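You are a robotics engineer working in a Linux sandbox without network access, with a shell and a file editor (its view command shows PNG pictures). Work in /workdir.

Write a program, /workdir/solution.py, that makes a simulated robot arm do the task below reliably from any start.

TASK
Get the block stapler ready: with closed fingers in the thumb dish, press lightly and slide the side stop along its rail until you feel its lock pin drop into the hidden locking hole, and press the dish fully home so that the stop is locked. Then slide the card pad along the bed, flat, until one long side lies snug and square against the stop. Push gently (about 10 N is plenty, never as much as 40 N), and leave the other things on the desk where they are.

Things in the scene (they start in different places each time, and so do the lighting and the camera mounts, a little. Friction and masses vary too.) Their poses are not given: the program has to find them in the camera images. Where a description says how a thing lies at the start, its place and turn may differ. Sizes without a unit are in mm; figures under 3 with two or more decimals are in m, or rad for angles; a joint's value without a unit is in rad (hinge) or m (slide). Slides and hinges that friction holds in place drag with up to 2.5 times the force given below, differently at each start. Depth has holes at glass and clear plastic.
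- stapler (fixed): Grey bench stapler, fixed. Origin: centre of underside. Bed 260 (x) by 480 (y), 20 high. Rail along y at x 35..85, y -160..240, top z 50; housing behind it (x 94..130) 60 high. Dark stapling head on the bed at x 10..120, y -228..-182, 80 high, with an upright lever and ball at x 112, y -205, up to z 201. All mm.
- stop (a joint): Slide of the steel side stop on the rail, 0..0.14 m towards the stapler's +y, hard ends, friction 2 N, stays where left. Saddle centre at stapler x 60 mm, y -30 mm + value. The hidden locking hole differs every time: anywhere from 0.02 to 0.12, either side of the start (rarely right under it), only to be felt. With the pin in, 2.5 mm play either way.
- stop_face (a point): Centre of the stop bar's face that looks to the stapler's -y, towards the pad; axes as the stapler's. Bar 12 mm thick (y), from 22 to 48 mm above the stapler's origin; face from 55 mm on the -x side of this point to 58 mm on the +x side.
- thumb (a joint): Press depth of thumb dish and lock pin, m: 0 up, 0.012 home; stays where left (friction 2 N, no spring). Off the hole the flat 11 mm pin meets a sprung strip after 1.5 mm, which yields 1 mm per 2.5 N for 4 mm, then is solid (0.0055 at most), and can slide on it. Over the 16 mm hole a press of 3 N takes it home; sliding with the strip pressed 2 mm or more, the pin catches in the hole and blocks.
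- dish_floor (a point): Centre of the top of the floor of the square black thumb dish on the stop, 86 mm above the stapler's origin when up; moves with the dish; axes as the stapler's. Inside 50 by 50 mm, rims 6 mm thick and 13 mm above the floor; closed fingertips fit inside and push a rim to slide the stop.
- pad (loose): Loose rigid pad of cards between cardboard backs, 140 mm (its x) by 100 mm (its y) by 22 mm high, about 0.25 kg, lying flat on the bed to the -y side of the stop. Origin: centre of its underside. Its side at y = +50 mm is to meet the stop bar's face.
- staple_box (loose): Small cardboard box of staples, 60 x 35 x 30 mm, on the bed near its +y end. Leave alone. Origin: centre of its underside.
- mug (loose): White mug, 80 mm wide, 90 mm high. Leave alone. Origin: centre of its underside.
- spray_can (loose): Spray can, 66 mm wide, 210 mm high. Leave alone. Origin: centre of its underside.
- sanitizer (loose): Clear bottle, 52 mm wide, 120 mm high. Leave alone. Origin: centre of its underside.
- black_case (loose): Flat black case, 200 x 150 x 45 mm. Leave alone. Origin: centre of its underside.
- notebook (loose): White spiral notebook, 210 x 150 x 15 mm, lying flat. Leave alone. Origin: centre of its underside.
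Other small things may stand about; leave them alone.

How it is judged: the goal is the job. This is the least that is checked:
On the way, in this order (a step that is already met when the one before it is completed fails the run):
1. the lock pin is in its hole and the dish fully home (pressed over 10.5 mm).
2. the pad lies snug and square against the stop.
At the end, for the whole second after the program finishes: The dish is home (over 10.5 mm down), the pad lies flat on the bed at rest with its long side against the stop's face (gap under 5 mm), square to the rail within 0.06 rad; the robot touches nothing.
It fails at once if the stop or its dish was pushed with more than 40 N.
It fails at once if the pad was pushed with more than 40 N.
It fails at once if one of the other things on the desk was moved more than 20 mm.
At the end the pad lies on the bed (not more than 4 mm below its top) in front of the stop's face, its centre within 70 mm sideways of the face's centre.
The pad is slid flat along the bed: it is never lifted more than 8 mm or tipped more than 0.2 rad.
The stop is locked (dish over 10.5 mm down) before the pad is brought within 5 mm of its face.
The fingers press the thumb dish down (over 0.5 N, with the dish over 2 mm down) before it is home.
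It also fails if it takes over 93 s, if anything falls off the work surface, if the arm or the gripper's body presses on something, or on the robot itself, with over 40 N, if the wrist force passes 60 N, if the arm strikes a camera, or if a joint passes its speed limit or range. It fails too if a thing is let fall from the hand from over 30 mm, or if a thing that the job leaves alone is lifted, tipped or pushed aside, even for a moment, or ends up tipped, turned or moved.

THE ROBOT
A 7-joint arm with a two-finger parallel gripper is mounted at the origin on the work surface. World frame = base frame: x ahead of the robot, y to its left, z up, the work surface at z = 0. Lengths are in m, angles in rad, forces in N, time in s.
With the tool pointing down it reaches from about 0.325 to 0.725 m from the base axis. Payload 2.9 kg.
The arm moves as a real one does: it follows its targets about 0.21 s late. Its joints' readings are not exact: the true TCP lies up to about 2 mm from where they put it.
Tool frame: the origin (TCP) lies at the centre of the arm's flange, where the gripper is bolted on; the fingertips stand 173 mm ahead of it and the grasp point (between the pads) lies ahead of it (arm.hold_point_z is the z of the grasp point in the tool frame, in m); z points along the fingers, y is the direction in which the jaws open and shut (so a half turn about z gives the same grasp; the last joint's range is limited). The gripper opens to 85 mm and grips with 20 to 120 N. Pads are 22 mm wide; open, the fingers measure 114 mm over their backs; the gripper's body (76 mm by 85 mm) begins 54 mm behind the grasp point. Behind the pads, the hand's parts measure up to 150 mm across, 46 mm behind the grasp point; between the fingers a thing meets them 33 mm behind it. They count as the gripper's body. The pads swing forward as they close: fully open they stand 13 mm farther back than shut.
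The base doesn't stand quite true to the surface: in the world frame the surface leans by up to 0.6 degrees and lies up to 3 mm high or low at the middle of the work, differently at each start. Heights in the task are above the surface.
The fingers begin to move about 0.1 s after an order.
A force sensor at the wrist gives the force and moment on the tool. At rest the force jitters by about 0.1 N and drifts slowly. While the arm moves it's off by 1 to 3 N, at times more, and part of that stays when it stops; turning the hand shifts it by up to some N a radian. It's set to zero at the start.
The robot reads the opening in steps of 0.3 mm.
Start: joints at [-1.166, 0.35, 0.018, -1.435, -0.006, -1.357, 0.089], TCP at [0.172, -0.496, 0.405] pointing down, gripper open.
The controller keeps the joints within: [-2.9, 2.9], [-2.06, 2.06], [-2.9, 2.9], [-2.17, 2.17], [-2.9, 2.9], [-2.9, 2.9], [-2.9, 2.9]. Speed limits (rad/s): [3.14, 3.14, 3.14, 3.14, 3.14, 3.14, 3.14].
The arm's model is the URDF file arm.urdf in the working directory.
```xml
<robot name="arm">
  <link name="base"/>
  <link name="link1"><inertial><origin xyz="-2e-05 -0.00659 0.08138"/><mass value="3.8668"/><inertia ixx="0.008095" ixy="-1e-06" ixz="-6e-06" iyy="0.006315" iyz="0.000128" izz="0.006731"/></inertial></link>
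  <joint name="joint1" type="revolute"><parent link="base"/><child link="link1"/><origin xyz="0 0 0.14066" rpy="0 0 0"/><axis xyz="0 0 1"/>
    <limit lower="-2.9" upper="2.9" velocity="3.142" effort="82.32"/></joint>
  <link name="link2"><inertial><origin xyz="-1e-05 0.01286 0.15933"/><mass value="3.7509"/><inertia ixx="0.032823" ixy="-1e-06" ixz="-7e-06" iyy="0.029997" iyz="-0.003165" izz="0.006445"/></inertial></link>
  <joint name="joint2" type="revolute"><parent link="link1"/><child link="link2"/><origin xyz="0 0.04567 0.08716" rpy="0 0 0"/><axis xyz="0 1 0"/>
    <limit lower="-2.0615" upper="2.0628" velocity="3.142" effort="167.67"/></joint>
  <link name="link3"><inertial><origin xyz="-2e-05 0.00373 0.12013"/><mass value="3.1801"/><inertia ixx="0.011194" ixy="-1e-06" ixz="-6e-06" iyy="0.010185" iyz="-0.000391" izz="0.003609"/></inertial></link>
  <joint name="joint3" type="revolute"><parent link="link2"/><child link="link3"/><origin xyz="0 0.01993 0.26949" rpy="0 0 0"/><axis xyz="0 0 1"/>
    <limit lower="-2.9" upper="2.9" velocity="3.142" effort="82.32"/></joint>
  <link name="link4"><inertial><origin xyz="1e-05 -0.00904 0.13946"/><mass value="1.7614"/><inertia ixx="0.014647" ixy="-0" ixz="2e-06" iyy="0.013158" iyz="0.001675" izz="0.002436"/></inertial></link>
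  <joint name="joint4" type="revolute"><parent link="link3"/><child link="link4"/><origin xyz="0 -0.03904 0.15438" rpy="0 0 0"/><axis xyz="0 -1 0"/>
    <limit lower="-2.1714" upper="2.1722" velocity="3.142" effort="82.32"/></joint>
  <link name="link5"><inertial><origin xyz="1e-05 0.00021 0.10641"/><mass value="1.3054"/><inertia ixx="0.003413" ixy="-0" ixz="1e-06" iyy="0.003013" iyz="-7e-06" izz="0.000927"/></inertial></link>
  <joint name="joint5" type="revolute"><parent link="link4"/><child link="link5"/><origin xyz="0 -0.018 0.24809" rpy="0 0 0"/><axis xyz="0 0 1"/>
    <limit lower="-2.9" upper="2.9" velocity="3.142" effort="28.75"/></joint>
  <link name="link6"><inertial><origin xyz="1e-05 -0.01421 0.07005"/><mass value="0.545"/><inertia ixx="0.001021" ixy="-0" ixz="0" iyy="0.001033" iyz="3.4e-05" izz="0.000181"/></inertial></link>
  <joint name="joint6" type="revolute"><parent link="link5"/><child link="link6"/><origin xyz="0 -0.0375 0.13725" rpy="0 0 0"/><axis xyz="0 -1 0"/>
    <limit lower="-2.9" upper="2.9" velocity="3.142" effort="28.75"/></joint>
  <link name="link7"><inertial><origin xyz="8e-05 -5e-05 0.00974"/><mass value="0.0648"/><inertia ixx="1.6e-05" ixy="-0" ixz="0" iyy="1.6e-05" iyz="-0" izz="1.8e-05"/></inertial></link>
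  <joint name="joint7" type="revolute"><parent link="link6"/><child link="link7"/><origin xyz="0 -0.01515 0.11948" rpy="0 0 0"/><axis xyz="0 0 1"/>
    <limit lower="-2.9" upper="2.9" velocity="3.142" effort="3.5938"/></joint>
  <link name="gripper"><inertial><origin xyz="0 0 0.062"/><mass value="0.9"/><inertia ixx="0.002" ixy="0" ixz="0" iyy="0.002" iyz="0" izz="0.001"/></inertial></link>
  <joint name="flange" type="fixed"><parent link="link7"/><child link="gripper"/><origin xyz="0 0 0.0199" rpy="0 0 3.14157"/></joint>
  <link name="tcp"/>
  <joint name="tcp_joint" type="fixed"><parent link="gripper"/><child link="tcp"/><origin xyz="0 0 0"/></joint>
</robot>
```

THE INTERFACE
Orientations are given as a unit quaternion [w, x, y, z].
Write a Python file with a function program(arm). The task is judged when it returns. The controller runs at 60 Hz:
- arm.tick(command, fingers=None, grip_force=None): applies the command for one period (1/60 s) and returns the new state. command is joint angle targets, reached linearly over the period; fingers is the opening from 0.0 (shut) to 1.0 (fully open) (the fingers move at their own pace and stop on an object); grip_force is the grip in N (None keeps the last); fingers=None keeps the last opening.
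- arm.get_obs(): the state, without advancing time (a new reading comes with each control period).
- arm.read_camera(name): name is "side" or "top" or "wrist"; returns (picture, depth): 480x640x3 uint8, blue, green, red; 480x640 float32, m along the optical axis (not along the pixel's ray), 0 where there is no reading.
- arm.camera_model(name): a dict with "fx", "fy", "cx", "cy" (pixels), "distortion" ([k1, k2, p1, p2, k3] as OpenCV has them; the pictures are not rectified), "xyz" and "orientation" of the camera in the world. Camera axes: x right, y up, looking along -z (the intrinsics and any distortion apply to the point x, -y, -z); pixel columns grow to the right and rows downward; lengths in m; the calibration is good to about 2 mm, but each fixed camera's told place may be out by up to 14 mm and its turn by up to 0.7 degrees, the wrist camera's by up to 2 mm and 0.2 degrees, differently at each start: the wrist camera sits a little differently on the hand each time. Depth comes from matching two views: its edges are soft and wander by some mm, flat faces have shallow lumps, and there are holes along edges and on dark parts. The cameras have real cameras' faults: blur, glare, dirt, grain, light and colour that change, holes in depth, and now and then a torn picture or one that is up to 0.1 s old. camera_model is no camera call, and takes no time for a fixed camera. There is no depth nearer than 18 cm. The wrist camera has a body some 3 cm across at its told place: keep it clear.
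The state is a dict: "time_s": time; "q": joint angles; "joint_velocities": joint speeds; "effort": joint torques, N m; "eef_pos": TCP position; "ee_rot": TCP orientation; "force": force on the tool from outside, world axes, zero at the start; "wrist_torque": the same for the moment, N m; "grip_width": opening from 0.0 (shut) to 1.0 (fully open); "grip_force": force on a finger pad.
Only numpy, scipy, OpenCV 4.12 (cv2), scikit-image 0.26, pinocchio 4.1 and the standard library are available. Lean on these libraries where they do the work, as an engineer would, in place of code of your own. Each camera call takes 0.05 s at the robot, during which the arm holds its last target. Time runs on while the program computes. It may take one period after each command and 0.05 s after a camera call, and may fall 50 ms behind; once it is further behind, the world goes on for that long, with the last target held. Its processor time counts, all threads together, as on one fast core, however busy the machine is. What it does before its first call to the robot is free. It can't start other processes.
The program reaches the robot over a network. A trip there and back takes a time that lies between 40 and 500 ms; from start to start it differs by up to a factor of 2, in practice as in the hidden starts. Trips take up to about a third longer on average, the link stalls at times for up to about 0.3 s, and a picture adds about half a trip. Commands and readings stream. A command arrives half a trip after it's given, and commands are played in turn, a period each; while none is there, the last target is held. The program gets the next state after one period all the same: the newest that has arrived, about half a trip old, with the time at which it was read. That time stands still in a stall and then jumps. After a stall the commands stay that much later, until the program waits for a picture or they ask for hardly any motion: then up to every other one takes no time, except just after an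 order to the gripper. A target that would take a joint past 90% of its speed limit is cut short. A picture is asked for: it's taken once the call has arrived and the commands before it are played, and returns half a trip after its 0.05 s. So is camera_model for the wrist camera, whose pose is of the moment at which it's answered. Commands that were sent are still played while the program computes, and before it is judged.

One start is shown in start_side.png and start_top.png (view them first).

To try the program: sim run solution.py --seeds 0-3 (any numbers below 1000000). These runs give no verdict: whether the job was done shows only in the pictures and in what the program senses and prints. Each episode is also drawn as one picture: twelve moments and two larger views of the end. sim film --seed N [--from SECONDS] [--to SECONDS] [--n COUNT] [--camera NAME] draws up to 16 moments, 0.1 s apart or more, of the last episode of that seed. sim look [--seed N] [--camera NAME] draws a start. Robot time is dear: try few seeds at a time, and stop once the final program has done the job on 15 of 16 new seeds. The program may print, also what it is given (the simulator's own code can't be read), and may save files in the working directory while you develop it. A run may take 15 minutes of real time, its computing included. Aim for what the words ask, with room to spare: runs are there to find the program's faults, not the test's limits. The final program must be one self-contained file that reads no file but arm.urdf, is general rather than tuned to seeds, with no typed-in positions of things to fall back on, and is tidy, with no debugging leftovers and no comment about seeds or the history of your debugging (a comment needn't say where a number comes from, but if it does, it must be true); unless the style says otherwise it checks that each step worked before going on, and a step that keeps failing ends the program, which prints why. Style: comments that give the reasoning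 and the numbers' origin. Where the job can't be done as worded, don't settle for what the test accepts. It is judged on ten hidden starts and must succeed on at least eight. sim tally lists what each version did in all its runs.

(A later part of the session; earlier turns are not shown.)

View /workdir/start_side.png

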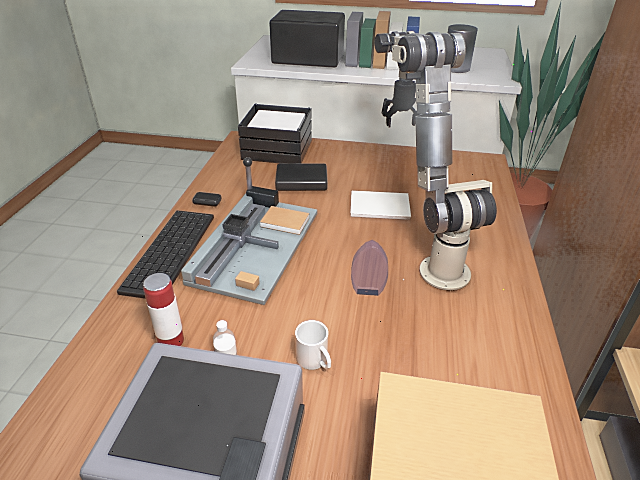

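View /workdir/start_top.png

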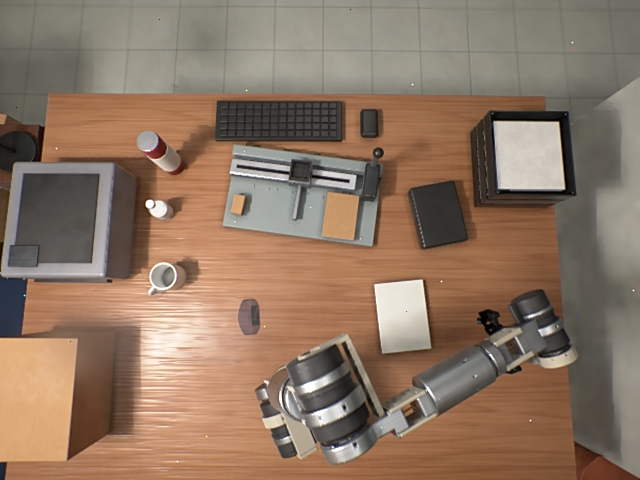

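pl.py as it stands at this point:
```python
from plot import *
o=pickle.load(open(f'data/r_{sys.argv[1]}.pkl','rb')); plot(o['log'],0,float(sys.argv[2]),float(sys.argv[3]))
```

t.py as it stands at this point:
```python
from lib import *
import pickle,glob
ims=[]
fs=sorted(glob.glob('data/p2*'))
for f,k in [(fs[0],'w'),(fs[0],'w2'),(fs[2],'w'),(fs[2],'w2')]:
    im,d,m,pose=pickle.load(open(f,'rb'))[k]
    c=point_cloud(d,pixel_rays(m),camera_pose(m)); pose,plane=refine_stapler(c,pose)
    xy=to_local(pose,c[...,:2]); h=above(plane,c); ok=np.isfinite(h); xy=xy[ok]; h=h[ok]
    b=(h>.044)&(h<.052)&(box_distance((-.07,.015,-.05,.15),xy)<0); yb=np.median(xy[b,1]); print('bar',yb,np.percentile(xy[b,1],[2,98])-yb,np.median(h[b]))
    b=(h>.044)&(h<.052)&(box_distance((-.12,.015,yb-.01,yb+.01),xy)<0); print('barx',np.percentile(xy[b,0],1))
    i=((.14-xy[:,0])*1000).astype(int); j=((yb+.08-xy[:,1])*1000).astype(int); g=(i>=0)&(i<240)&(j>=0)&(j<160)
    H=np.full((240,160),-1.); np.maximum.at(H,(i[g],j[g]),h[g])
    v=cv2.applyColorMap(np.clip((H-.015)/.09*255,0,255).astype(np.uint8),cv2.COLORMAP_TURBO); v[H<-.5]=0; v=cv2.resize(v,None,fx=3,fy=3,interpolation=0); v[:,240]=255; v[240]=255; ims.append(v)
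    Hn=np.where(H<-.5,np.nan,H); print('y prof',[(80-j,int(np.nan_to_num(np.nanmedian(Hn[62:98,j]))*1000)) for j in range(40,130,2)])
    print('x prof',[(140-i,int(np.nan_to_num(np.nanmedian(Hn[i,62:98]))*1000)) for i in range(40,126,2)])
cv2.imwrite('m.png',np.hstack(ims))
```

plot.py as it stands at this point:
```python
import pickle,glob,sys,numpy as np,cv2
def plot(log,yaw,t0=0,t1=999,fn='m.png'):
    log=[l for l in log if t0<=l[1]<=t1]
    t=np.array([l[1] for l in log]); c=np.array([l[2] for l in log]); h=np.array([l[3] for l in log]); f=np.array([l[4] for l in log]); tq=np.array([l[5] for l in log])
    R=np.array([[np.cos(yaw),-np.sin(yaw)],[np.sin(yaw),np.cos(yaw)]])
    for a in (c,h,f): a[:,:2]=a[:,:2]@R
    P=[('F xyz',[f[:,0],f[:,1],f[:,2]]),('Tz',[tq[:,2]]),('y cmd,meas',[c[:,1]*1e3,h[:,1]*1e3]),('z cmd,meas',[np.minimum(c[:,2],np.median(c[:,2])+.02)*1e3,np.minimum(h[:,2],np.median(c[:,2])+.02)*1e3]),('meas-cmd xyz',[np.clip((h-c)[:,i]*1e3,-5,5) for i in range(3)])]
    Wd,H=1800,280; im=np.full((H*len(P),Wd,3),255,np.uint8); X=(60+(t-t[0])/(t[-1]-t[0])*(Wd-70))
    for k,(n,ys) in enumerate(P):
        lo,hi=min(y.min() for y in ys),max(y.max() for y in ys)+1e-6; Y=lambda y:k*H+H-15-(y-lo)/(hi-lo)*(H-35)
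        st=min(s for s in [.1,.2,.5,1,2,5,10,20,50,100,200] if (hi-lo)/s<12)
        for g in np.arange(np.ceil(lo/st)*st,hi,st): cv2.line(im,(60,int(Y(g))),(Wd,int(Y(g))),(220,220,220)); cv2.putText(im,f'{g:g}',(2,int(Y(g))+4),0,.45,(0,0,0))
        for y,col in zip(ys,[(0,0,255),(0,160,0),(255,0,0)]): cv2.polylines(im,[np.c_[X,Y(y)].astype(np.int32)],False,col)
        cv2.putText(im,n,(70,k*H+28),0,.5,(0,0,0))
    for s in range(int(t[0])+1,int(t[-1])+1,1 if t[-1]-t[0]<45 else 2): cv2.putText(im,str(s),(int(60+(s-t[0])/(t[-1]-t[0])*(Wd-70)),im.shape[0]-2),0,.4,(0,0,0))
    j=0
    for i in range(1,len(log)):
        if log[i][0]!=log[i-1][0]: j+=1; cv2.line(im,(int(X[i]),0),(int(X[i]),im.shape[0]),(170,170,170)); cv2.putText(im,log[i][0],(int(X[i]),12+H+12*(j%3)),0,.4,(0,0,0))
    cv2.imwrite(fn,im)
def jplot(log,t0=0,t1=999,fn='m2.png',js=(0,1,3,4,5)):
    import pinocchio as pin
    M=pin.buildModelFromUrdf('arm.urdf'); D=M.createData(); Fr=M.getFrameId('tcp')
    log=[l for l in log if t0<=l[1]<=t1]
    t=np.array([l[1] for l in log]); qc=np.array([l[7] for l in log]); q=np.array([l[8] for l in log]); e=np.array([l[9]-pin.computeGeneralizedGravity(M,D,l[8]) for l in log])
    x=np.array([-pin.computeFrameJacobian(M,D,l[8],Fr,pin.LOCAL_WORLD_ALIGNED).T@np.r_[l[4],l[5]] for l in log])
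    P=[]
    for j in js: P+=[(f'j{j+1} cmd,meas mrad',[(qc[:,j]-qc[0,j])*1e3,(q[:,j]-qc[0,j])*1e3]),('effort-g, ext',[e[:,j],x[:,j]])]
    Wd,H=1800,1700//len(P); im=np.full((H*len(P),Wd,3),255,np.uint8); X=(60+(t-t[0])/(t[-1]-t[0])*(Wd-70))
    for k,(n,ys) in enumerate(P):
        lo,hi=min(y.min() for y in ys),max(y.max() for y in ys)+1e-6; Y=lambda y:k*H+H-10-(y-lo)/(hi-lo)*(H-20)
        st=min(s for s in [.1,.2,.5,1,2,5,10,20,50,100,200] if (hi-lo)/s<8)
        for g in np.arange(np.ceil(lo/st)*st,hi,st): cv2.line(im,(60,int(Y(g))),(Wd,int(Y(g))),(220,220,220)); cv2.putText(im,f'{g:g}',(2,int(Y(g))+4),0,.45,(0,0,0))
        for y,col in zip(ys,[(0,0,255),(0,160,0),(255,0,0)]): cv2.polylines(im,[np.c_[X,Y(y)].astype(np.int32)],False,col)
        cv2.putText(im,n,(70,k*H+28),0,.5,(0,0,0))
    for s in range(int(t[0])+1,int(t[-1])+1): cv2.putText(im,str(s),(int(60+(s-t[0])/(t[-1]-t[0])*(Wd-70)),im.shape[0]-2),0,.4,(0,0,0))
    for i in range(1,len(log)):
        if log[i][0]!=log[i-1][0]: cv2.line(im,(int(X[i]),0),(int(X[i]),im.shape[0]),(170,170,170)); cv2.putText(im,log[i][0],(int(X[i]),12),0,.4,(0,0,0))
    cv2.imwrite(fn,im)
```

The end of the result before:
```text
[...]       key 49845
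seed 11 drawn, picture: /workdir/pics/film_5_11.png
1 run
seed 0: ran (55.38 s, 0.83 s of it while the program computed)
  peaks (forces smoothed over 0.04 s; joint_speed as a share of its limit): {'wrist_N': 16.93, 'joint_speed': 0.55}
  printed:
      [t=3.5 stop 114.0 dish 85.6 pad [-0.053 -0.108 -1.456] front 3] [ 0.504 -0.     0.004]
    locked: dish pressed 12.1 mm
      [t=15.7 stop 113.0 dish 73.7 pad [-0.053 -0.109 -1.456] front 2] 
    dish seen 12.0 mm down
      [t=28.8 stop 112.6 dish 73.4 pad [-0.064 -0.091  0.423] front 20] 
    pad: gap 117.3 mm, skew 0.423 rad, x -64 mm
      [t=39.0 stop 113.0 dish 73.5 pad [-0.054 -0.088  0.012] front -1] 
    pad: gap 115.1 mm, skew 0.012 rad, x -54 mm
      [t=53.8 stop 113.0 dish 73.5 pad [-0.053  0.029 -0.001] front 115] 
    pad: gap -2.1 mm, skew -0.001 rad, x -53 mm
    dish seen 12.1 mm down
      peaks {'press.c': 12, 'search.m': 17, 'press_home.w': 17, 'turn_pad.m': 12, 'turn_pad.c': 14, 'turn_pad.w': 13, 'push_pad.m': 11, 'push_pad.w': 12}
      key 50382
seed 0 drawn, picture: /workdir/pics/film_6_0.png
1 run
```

```bash
cd /workdir; sed -i "s/('meas-cmd xyz'/('yaw',[c[:,3],h[:,3]]),('meas-cmd xyz'/" plot.py; python pl.py 49845 5 18; cp m.png m2.png; python pl.py 49845 21 53
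```

View /workdir/m2.png

View /workdir/m.png

View /workdir/pics/film_5_11.png

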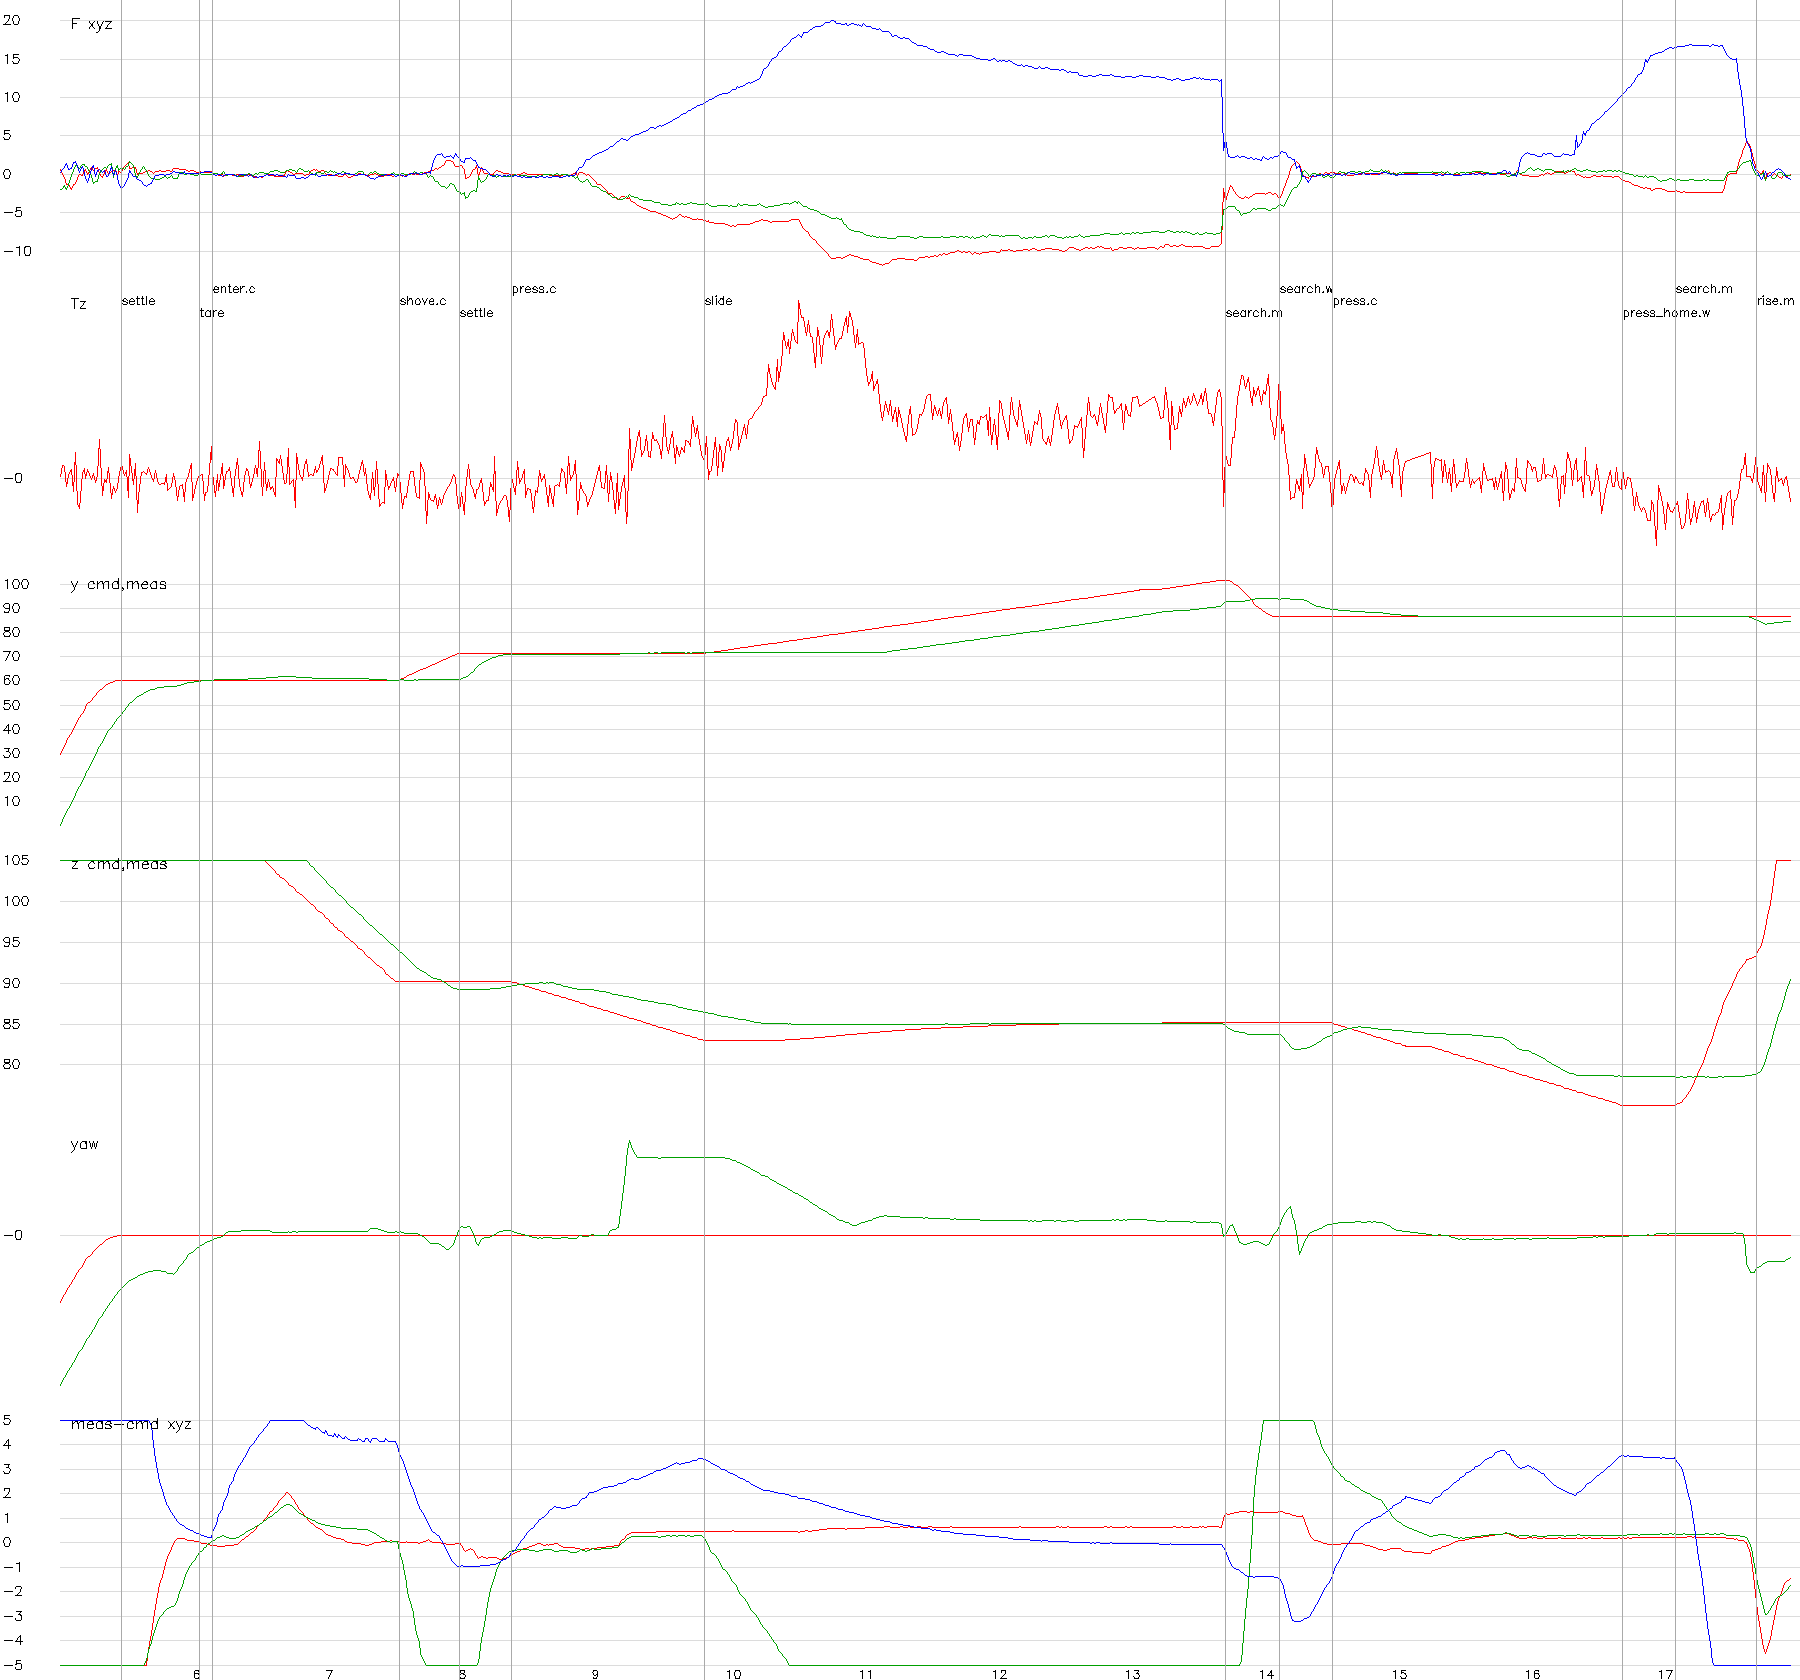

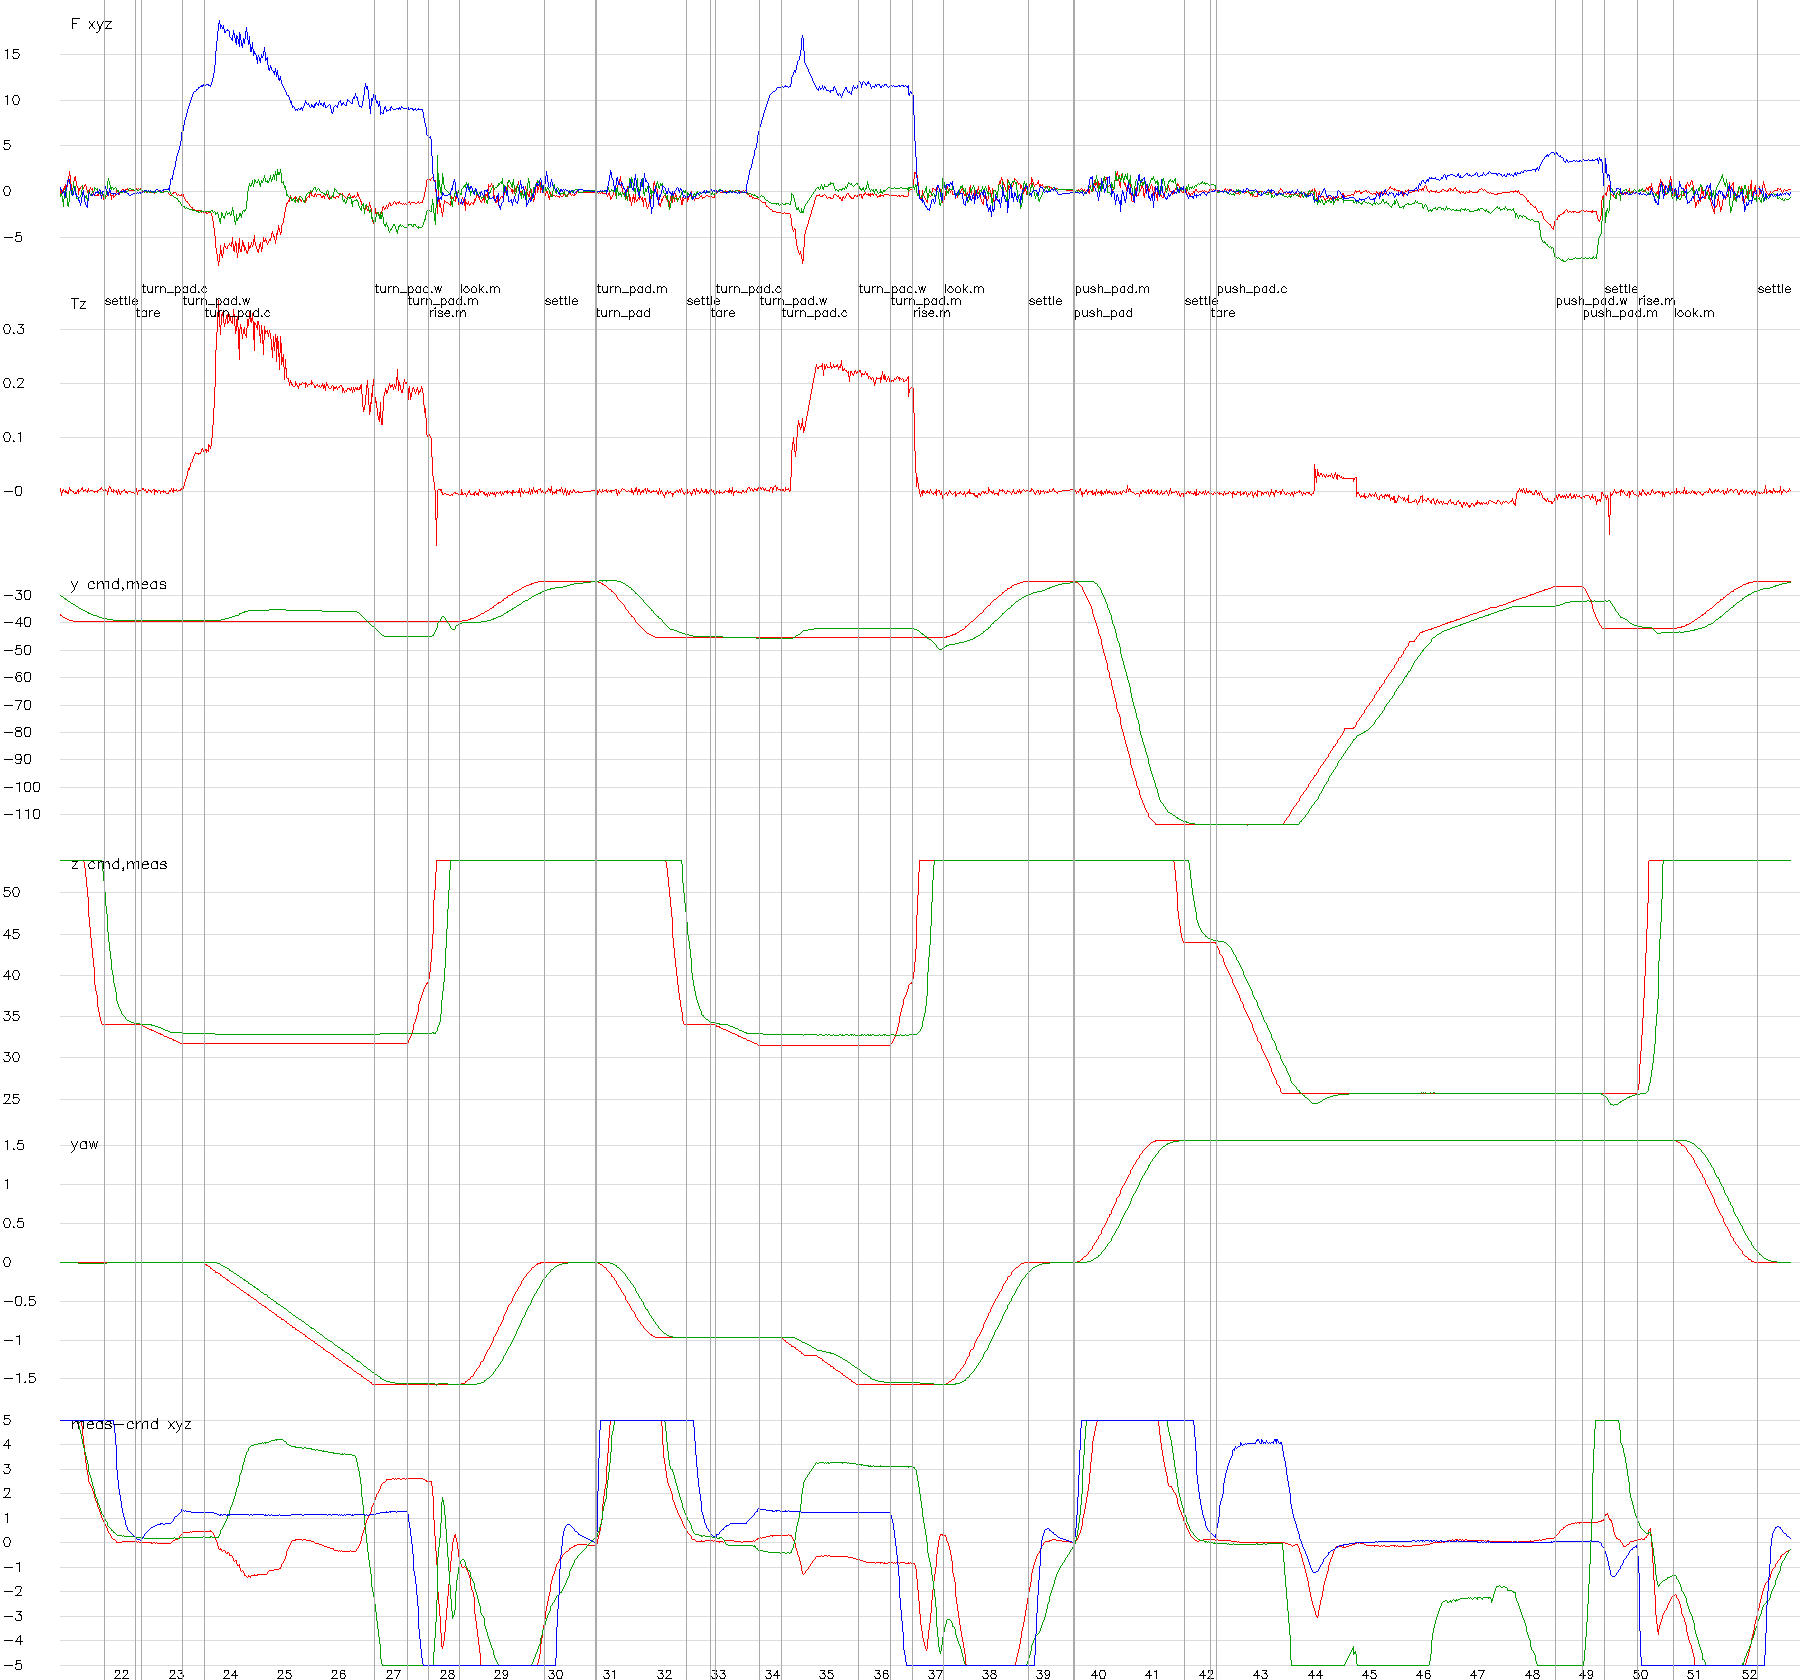

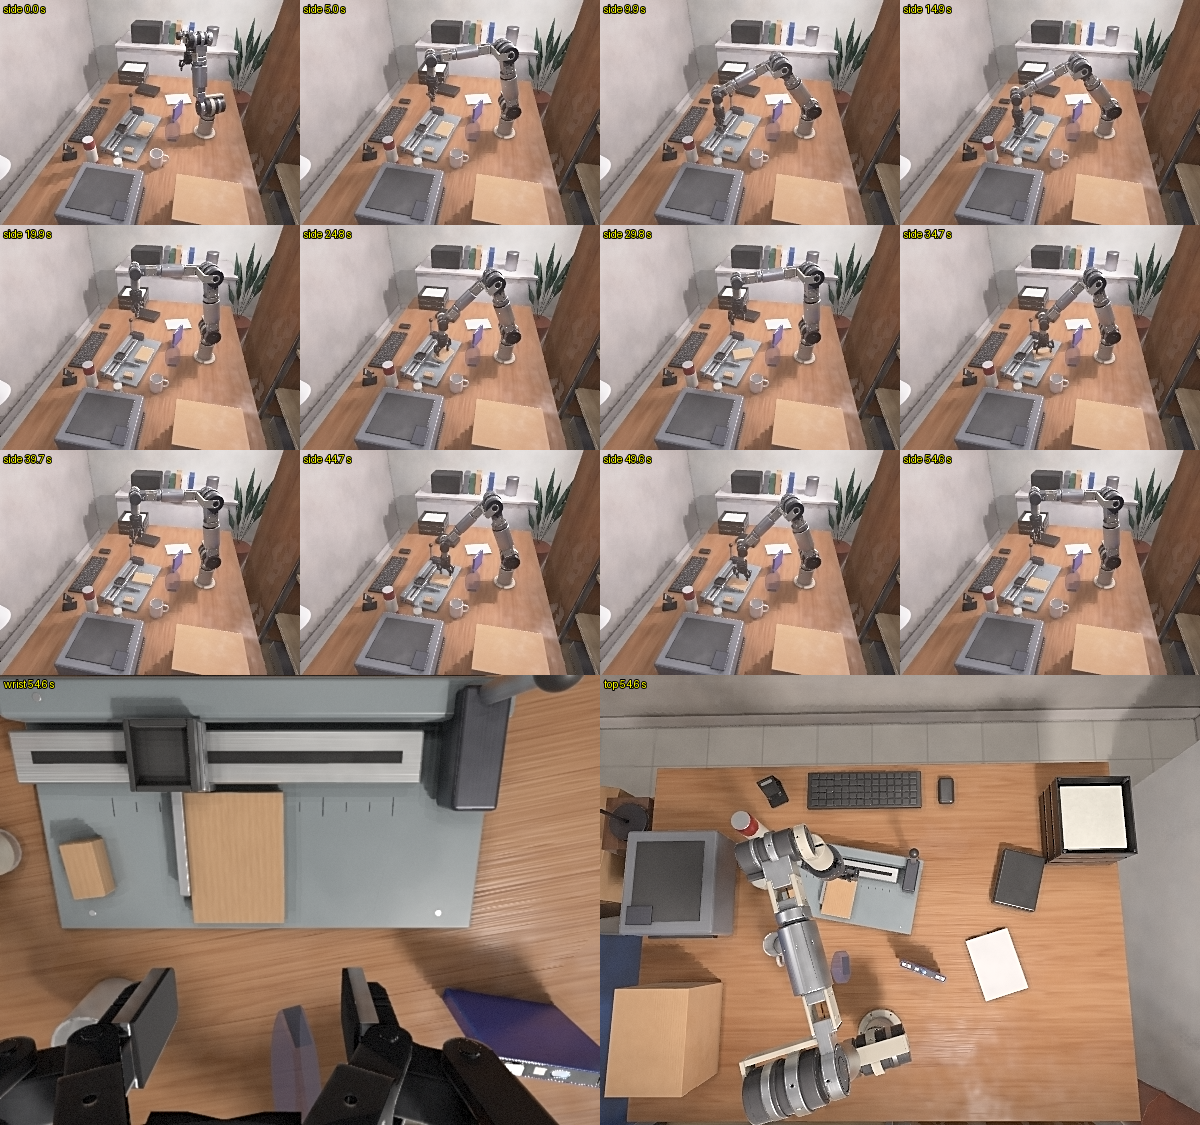

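```bash
cd /workdir; cat > t.py <<'E'
import pickle,sys,numpy as np,pinocchio as pin
np.set_printoptions(suppress=True,linewidth=200,precision=2)
for key in sys.argv[1:]:
    o=pickle.load(open(f'data/r_{key}.pkl','rb')); Rf=o['im'][0][1][:3,:3]; print(key)
    for l in o['log'][::10]:
        if l[0] in('turn_pad.c','turn_pad.w'):
            F=l[4]; T=Rf.T@l[5]; yaw=l[3][3]; R=pin.rpy.rpyToMatrix(0,0,yaw); F=R.T@F; T=R.T@T
            Tt=T-np.cross([0,0,-.16],F)
            if F[2]>2: print(l[0],round(l[1],1),'yaw %.2f'%yaw,F,'cop',np.array([-Tt[1],Tt[0]])/F[2]*1e3,'Tz %.2f'%Tt[2],'w %.3f'%l[6],(l[8]-l[7])*1e3)
E
python t.py 49845 50382
```

```text
49845
turn_pad.c 23.2 yaw -0.00 [-0.17 -0.71  3.69] cop [-5.63 51.11] Tz 0.00 w 1.001 [-0.01 -1.86  0.26  1.02  0.07 -2.58 -3.49]
turn_pad.w 23.3 yaw 0.00 [-0.85 -1.8   7.92] cop [-0.13 45.81] Tz 0.02 w 1.001 [-0.09 -2.09  0.13  1.38 -0.01 -2.47 -9.88]
turn_pad.w 23.5 yaw 0.00 [-1.93 -2.06 10.99] cop [-0.9  43.88] Tz 0.07 w 1.001 [ -0.09  -1.93   0.11   1.41  -0.03  -2.35 -10.12]
turn_pad.w 23.7 yaw 0.00 [-2.26 -2.14 11.67] cop [-0.74 42.44] Tz 0.08 w 1.001 [ -0.05  -1.9    0.13   1.41  -0.    -2.31 -10.18]
turn_pad.c 23.8 yaw 0.00 [-2.97 -2.02 12.12] cop [ 0.03 41.54] Tz 0.11 w 1.001 [ -0.07  -1.89   0.12   1.4    0.03  -2.39 -92.38]
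turn_pad.c 24.0 yaw -0.04 [-6.65 -2.52 18.14] cop [-7.07 42.72] Tz 0.33 w 1.001 [   1.06   -2.15    0.21    0.7     0.21   -2.95 -136.78]
turn_pad.c 24.2 yaw -0.11 [-5.59 -3.2  16.9 ] cop [-4.21 44.61] Tz 0.32 w 1.001 [   3.14   -2.13    0.2     0.72    0.09   -2.8  -147.38]
turn_pad.c 24.3 yaw -0.18 [-5.38 -3.49 17.44] cop [-1.55 40.28] Tz 0.30 w 1.001 [   6.2    -2.06    0.22    0.87    0.05   -2.71 -149.3 ]
turn_pad.c 24.5 yaw -0.26 [-5.49 -1.26 16.18] cop [-5.32 40.97] Tz 0.31 w 1.001 [   8.48   -2.05    0.46    0.87    0.4    -2.53 -150.  ]
turn_pad.c 24.7 yaw -0.35 [-6.42 -1.26 14.56] cop [ 3.43 60.01] Tz 0.32 w 1.001 [   8.59   -2.05    0.59    0.9     0.56   -2.29 -150.03]
turn_pad.c 24.8 yaw -0.43 [-5.72 -1.32 14.65] cop [-4.77 57.5 ] Tz 0.30 w 1.001 [   8.62   -2.04    0.62    0.89    0.58   -2.07 -150.04]
turn_pad.c 25.0 yaw -0.51 [-5.22 -0.89 12.86] cop [-2.29 58.65] Tz 0.28 w 1.001 [   8.67   -1.98    0.62    0.93    0.52   -1.47 -149.7 ]
turn_pad.c 25.2 yaw -0.60 [-2.04 -0.67 11.05] cop [-4.39 44.89] Tz 0.24 w 1.001 [   8.41   -1.91    0.44    0.98    0.12   -0.22 -149.26]
turn_pad.c 25.3 yaw -0.68 [-0.24 -1.1   9.33] cop [ 0.89 26.14] Tz 0.19 w 1.001 [   8.25   -1.8     0.27    0.95   -1.54    1.46 -152.87]
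turn_pad.c 25.5 yaw -0.76 [ 0.06 -1.41  9.26] cop [-0.82 19.92] Tz 0.20 w 1.001 [   8.23   -1.8     0.27    0.92   -1.76    1.48 -148.7 ]
turn_pad.c 25.6 yaw -0.84 [-0.19 -0.45  9.49] cop [ 4.89 -1.59] Tz 0.21 w 1.001 [   8.23   -1.79    0.26    0.94   -1.78    1.21 -152.86]
turn_pad.c 25.8 yaw -0.93 [-0.3  -0.56  9.63] cop [4.78 1.27] Tz 0.20 w 1.001 [   8.24   -1.8     0.28    0.94   -1.74    0.7  -148.69]
turn_pad.c 26.0 yaw -1.02 [ 0.28 -1.    9.37] cop [-5.67  8.42] Tz 0.19 w 1.001 [   8.22   -1.82    0.26    0.93   -1.75    0.21 -148.68]
turn_pad.c 26.2 yaw -1.10 [-0.05 -0.5   9.84] cop [ 1.08 -3.96] Tz 0.19 w 1.001 [   8.24   -1.82    0.26    0.93   -1.74   -0.16 -148.69]
turn_pad.c 26.3 yaw -1.18 [ 0.34 -0.83 10.05] cop [-4.31 -8.74] Tz 0.19 w 1.001 [   8.22   -1.82    0.26    0.91   -1.74   -0.24 -152.81]
turn_pad.c 26.5 yaw -1.26 [ 0.97 -0.72 10.31] cop [  0.36 -24.36] Tz 0.20 w 1.001 [   7.95   -1.79    0.19    0.83   -2.69   -0.35 -148.7 ]
turn_pad.c 26.7 yaw -1.36 [ 1.01 -1.85 11.3 ] cop [ -3.91 -30.79] Tz 0.19 w 1.001 [   0.72   -1.84    0.2     0.78   -2.92   -0.57 -148.67]
turn_pad.w 26.8 yaw -1.44 [ 2.91 -2.31 10.31] cop [  8.58 -41.24] Tz 0.17 w 1.001 [  -0.44   -1.4    -2.05    0.38   -9.19   -0.84 -129.4 ]
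turn_pad.w 27.0 yaw -1.52 [ 3.63 -2.15  9.22] cop [  7.09 -39.6 ] Tz 0.18 w 1.001 [ -0.96  -1.09  -7.24   0.32  -9.62  -0.87 -53.26]
turn_pad.w 27.2 yaw -1.55 [ 3.63 -1.36  9.03] cop [  5.77 -32.5 ] Tz 0.19 w 1.001 [ -0.89  -1.11  -7.11   0.4  -10.02  -0.67 -21.92]
turn_pad.w 27.3 yaw -1.56 [ 3.75 -1.47  9.21] cop [  0.87 -35.09] Tz 0.19 w 1.001 [ -0.99  -1.13  -7.17   0.41  -9.99  -0.72 -14.27]
turn_pad.c 33.8 yaw -0.97 [-0.17 -0.75  3.27] cop [-3.87 48.04] Tz 0.00 w 1.001 [-0.18 -1.86 -0.18  0.92  0.27 -2.93 -0.52]
turn_pad.w 33.9 yaw -0.96 [-0.23 -1.14  7.52] cop [-2.42 38.67] Tz 0.00 w 1.001 [-0.16 -2.17 -0.24  1.38 -0.71 -3.97 -4.75]
turn_pad.w 34.1 yaw -0.96 [-0.14 -2.28 10.59] cop [-5.09 41.47] Tz 0.01 w 1.001 [-0.18 -1.97 -0.27  1.48 -1.03 -3.9  -7.01]
turn_pad.w 34.3 yaw -0.96 [-0.11 -2.74 11.41] cop [-5.55 41.73] Tz 0.00 w 1.001 [-0.19 -1.95 -0.32  1.49 -1.13 -3.83 -7.61]
turn_pad.c 34.4 yaw -0.96 [-0.32 -2.7  11.44] cop [-2.22 39.73] Tz 0.01 w 1.001 [ -0.19  -1.92  -0.31   1.5   -1.14  -3.8  -82.73]
turn_pad.c 34.6 yaw -0.99 [-1.66 -6.19 14.14] cop [-6.19 42.29] Tz 0.12 w 1.001 [   2.84   -2.     -0.28    1.27   -0.99   -4.31 -132.36]
turn_pad.c 34.7 yaw -1.03 [-1.07 -4.97 14.22] cop [ 0.8  40.27] Tz 0.12 w 1.001 [   7.53   -2.13   -0.32    0.83   -1.15   -4.16 -158.57]
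turn_pad.c 34.7 yaw -1.03 [-1.07 -4.97 14.22] cop [ 0.8  40.27] Tz 0.12 w 1.001 [   7.53   -2.13   -0.32    0.83   -1.15   -4.16 -158.57]
turn_pad.c 35.1 yaw -1.15 [-0.85 -0.01 11.45] cop [1.2  5.31] Tz 0.24 w 1.001 [   8.09   -1.91   -0.17    1.17   -1.29   -1.67 -117.54]
turn_pad.c 35.3 yaw -1.18 [-0.73 -0.14 11.41] cop [-1.56  4.24] Tz 0.23 w 1.001 [   8.14   -1.94   -0.15    1.15   -1.26   -1.7  -172.45]
turn_pad.c 35.4 yaw -1.24 [-0.42 -0.65 10.78] cop [-5.    5.16] Tz 0.23 w 1.001 [   8.11   -1.95   -0.14    1.15   -1.27   -1.73 -195.48]
turn_pad.c 35.6 yaw -1.32 [-0.95 -0.48 10.66] cop [ 2.93 -1.07] Tz 0.22 w 1.001 [   8.13   -1.92   -0.15    1.17   -1.28   -1.93 -201.  ]
turn_pad.w 35.8 yaw -1.40 [-0.19 -0.32 11.72] cop [-8.62 -5.39] Tz 0.22 w 1.001 [   8.13   -1.92   -0.12    1.18   -1.29   -2.31 -163.49]
turn_pad.w 35.9 yaw -1.48 [-0.22 -0.54 11.67] cop [-7.22 -8.05] Tz 0.21 w 1.001 [  8.1   -1.93  -0.13   1.17  -1.24  -2.65 -80.96]
turn_pad.w 36.1 yaw -1.53 [ 0.04 -0.52 11.7 ] cop [-10.77 -13.61] Tz 0.21 w 1.001 [  8.11  -1.94  -0.16   1.18  -1.25  -2.66 -32.52]
turn_pad.w 36.3 yaw -1.54 [-0.4  -0.35 11.43] cop [ -3.69 -17.54] Tz 0.21 w 1.001 [  8.11  -1.91  -0.16   1.17  -1.27  -2.68 -19.45]
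50382
turn_pad.c 20.5 yaw 0.11 [-0.24  0.84  5.08] cop [-14.05 -49.82] Tz 0.00 w 1.001 [-0.12 -2.22  0.3   1.3  -0.59 -2.57  8.68]
turn_pad.w 20.7 yaw 0.11 [-1.12  1.52  9.41] cop [ -8.51 -44.55] Tz -0.03 w 1.001 [-0.07 -2.14  0.26  1.56 -0.69 -2.71  9.92]
turn_pad.w 20.9 yaw 0.11 [-2.28  1.77 12.22] cop [ -9.24 -32.92] Tz -0.03 w 1.001 [-0.06 -2.05  0.26  1.57 -0.68 -2.64  9.93]
turn_pad.c 21.1 yaw 0.11 [-2.56  1.89 12.73] cop [ -8.89 -32.75] Tz -0.03 w 1.001 [ -0.05  -2.05   0.26   1.57  -0.69  -2.64 -23.41]
turn_pad.c 21.2 yaw 0.10 [-2.58  1.87 12.81] cop [ -7.63 -29.62] Tz 0.10 w 1.001 [  -0.06   -2.04    0.26    1.55   -0.73   -2.64 -106.09]
turn_pad.c 21.4 yaw 0.04 [1.56 1.11 8.07] cop [  1.74 -45.19] Tz 0.23 w 1.001 [  -0.08   -1.87    0.34    1.83   -1.62    4.69 -128.45]
turn_pad.c 21.5 yaw -0.03 [0.19 0.08 7.72] cop [  7.95 -26.88] Tz 0.19 w 1.001 [  -0.21   -1.85    0.22    1.69   -3.3     4.8  -137.48]
turn_pad.c 21.7 yaw -0.11 [0.62 0.06 7.38] cop [ -2.49 -31.42] Tz 0.19 w 1.001 [  -0.2    -1.79    0.24    1.65   -4.08    4.77 -134.5 ]
turn_pad.c 21.9 yaw -0.19 [ 0.98 -0.14  9.18] cop [-6.63 -7.86] Tz 0.20 w 1.001 [  -0.21   -1.57    0.21    1.75   -5.64    4.81 -139.05]
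turn_pad.c 22.1 yaw -0.28 [0.66 0.15 8.85] cop [ -1.51 -13.08] Tz 0.19 w 1.001 [  -0.23   -1.48    0.21    1.73   -6.59    4.78 -134.93]
turn_pad.c 22.1 yaw -0.33 [0.79 0.39 8.06] cop [ -3.63 -19.66] Tz 0.19 w 1.001 [  -0.23   -1.47    0.19    1.72   -7.09    4.78 -143.26]
turn_pad.c 22.4 yaw -0.43 [0.44 0.97 8.42] cop [  1.74 -31.2 ] Tz 0.19 w 1.001 [ -0.22  -1.4    0.21   1.69  -8.16   4.73 -53.65]
turn_pad.c 22.5 yaw -0.45 [0.8  0.49 8.22] cop [ -2.05 -27.92] Tz 0.19 w 1.001 [  -0.24   -1.4     0.17    1.69   -8.28    4.73 -110.07]
turn_pad.c 22.7 yaw -0.49 [0.8  0.53 7.98] cop [ -5.07 -25.65] Tz 0.18 w 1.001 [  -0.23   -1.38    0.23    1.65   -8.82    4.72 -155.16]
turn_pad.c 22.9 yaw -0.56 [0.6  1.1  7.97] cop [  1.41 -49.66] Tz 0.19 w 1.001 [  -0.25   -1.37    0.16    1.63   -9.13    4.69 -168.66]
turn_pad.c 23.1 yaw -0.64 [ 0.69 -0.19  8.66] cop [  3.22 -34.92] Tz 0.20 w 1.001 [  -0.24   -1.35    0.18    1.62   -9.33    4.59 -171.78]
turn_pad.c 23.2 yaw -0.72 [0.65 0.75 8.12] cop [  5.68 -53.6 ] Tz 0.20 w 1.001 [  -0.25   -1.37    0.17    1.63   -9.38    3.8  -172.4 ]
turn_pad.c 23.4 yaw -0.81 [0.91 0.84 8.09] cop [  0.8  -49.57] Tz 0.19 w 1.001 [  -0.3    -1.36    0.16    1.63   -9.34    2.7  -172.47]
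turn_pad.c 23.5 yaw -0.89 [0.62 1.6  7.85] cop [  6.3  -58.93] Tz 0.19 w 1.001 [  -0.35   -1.35    0.15    1.63   -9.32    1.75 -176.63]
turn_pad.c 23.7 yaw -0.97 [0.4  0.53 8.84] cop [  7.56 -35.  ] Tz 0.19 w 1.001 [  -0.38   -1.36    0.17    1.6    -9.32    1.12 -172.48]
turn_pad.c 23.9 yaw -1.05 [0.62 1.06 8.67] cop [  3.7  -57.09] Tz 0.20 w 1.001 [  -0.52   -1.37    0.15    1.59   -9.33    1.02 -160.1 ]
turn_pad.c 24.1 yaw -1.14 [1.16 1.9  7.49] cop [ 34.96 -76.17] Tz 0.15 w 1.001 [  -2.4    -1.35    0.11    1.72   -9.52    1.81 -156.28]
turn_pad.c 24.1 yaw -1.15 [1.44 2.26 7.4 ] cop [ 17.45 -84.83] Tz 0.13 w 1.001 [  -2.85   -1.38    0.14    1.73   -9.47    2.04 -168.72]
turn_pad.c 24.4 yaw -1.28 [2.73 2.54 7.24] cop [ 11.58 -79.54] Tz 0.16 w 1.001 [ -8.66  -1.31  -2.87   1.68 -10.42   4.75 -75.51]
turn_pad.c 24.5 yaw -1.30 [2.84 2.36 6.61] cop [ 10.15 -82.18] Tz 0.17 w 1.001 [  -8.69   -1.29   -3.63    1.65  -10.41    4.77 -122.75]
turn_pad.c 24.7 yaw -1.35 [2.22 1.53 5.85] cop [ 26.87 -77.32] Tz 0.14 w 1.001 [  -8.66   -1.25   -5.01    1.54  -10.33    4.63 -143.85]
turn_pad.c 24.9 yaw -1.41 [1.56 2.   4.8 ] cop [ 33.9  -97.87] Tz 0.13 w 1.001 [  -8.64   -1.2    -5.51    1.46  -10.22    2.99 -164.38]
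turn_pad.w 25.1 yaw -1.49 [2.13 2.22 5.66] cop [  33.99 -102.19] Tz 0.14 w 1.001 [ -8.65  -0.83  -6.49   1.48 -10.32   1.05 -88.55]
turn_pad.w 25.2 yaw -1.55 [2.77 1.64 6.97] cop [ 19.07 -92.73] Tz 0.16 w 1.001 [ -8.91  -0.81  -7.22   1.42 -10.37   0.88 -29.79]
turn_pad.w 25.4 yaw -1.57 [2.2  1.05 6.88] cop [ 30.67 -84.86] Tz 0.18 w 1.001 [ -8.82  -0.81  -7.13   1.41 -10.36   0.81 -11.85]
turn_pad.c 33.9 yaw -1.14 [-0.06 -0.68  3.69] cop [-0.3  36.17] Tz 0.00 w 1.001 [-0.25 -2.09  0.15  1.16 -0.64 -3.26 -4.38]
turn_pad.w 34.0 yaw -1.14 [-0.73 -0.92  8.13] cop [ 2.26 30.73] Tz 0.01 w 1.001 [-0.26 -2.36  0.13  1.61 -0.65 -4.32 -4.42]
turn_pad.w 34.2 yaw -1.14 [-1.46 -1.76 11.92] cop [-1.08 19.95] Tz 0.00 w 1.001 [-0.25 -2.21  0.09  1.68 -0.64 -4.33 -4.41]
turn_pad.w 34.4 yaw -1.14 [-1.71 -2.04 13.05] cop [-1.31 16.25] Tz 0.00 w 1.001 [-0.21 -2.2   0.07  1.68 -0.66 -4.35 -4.44]
turn_pad.c 34.4 yaw -1.14 [-1.78 -2.2  13.18] cop [-0.96 17.53] Tz 0.01 w 1.001 [ -0.23  -2.17   0.08   1.7   -0.64  -4.34 -37.76]
turn_pad.c 34.7 yaw -1.15 [-1.67 -1.92 13.21] cop [ 0.6  16.23] Tz 0.23 w 1.001 [ -0.17  -2.16   0.11   1.72  -0.81  -4.26 -91.43]
turn_pad.c 34.9 yaw -1.17 [-1.59 -1.55 12.22] cop [ 7.2  11.99] Tz 0.22 w 1.001 [  -0.23   -2.12    0.12    1.73   -1.65   -3.79 -148.06]
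turn_pad.c 35.0 yaw -1.24 [-0.44 -1.38 10.7 ] cop [-0.28 10.9 ] Tz 0.22 w 1.001 [  -0.25   -2.1     0.05    1.71   -1.96   -3.5  -168.72]
turn_pad.c 35.2 yaw -1.31 [-0.27 -1.57 11.97] cop [-1.38 12.36] Tz 0.21 w 1.001 [  -0.23   -2.1     0.06    1.72   -1.99   -3.47 -173.59]
turn_pad.c 35.4 yaw -1.40 [-0.14 -1.07 12.44] cop [-3.2   6.84] Tz 0.21 w 1.001 [  -0.18   -2.1     0.08    1.74   -1.95   -3.45 -172.4 ]
turn_pad.w 35.5 yaw -1.48 [-0.02 -1.12 11.93] cop [-4.5   8.31] Tz 0.21 w 1.001 [ -0.2   -2.08   0.09   1.74  -1.95  -3.4  -89.3 ]
turn_pad.w 35.7 yaw -1.54 [-0.18 -0.9  11.5 ] cop [-2.91  5.84] Tz 0.21 w 1.001 [ -0.18  -2.08   0.11   1.72  -1.92  -3.37 -33.76]
turn_pad.w 35.9 yaw -1.55 [-0.27 -1.36 11.66] cop [-0.94 10.75] Tz 0.21 w 1.001 [ -0.22  -2.08   0.1    1.75  -1.94  -3.37 -17.84]
```

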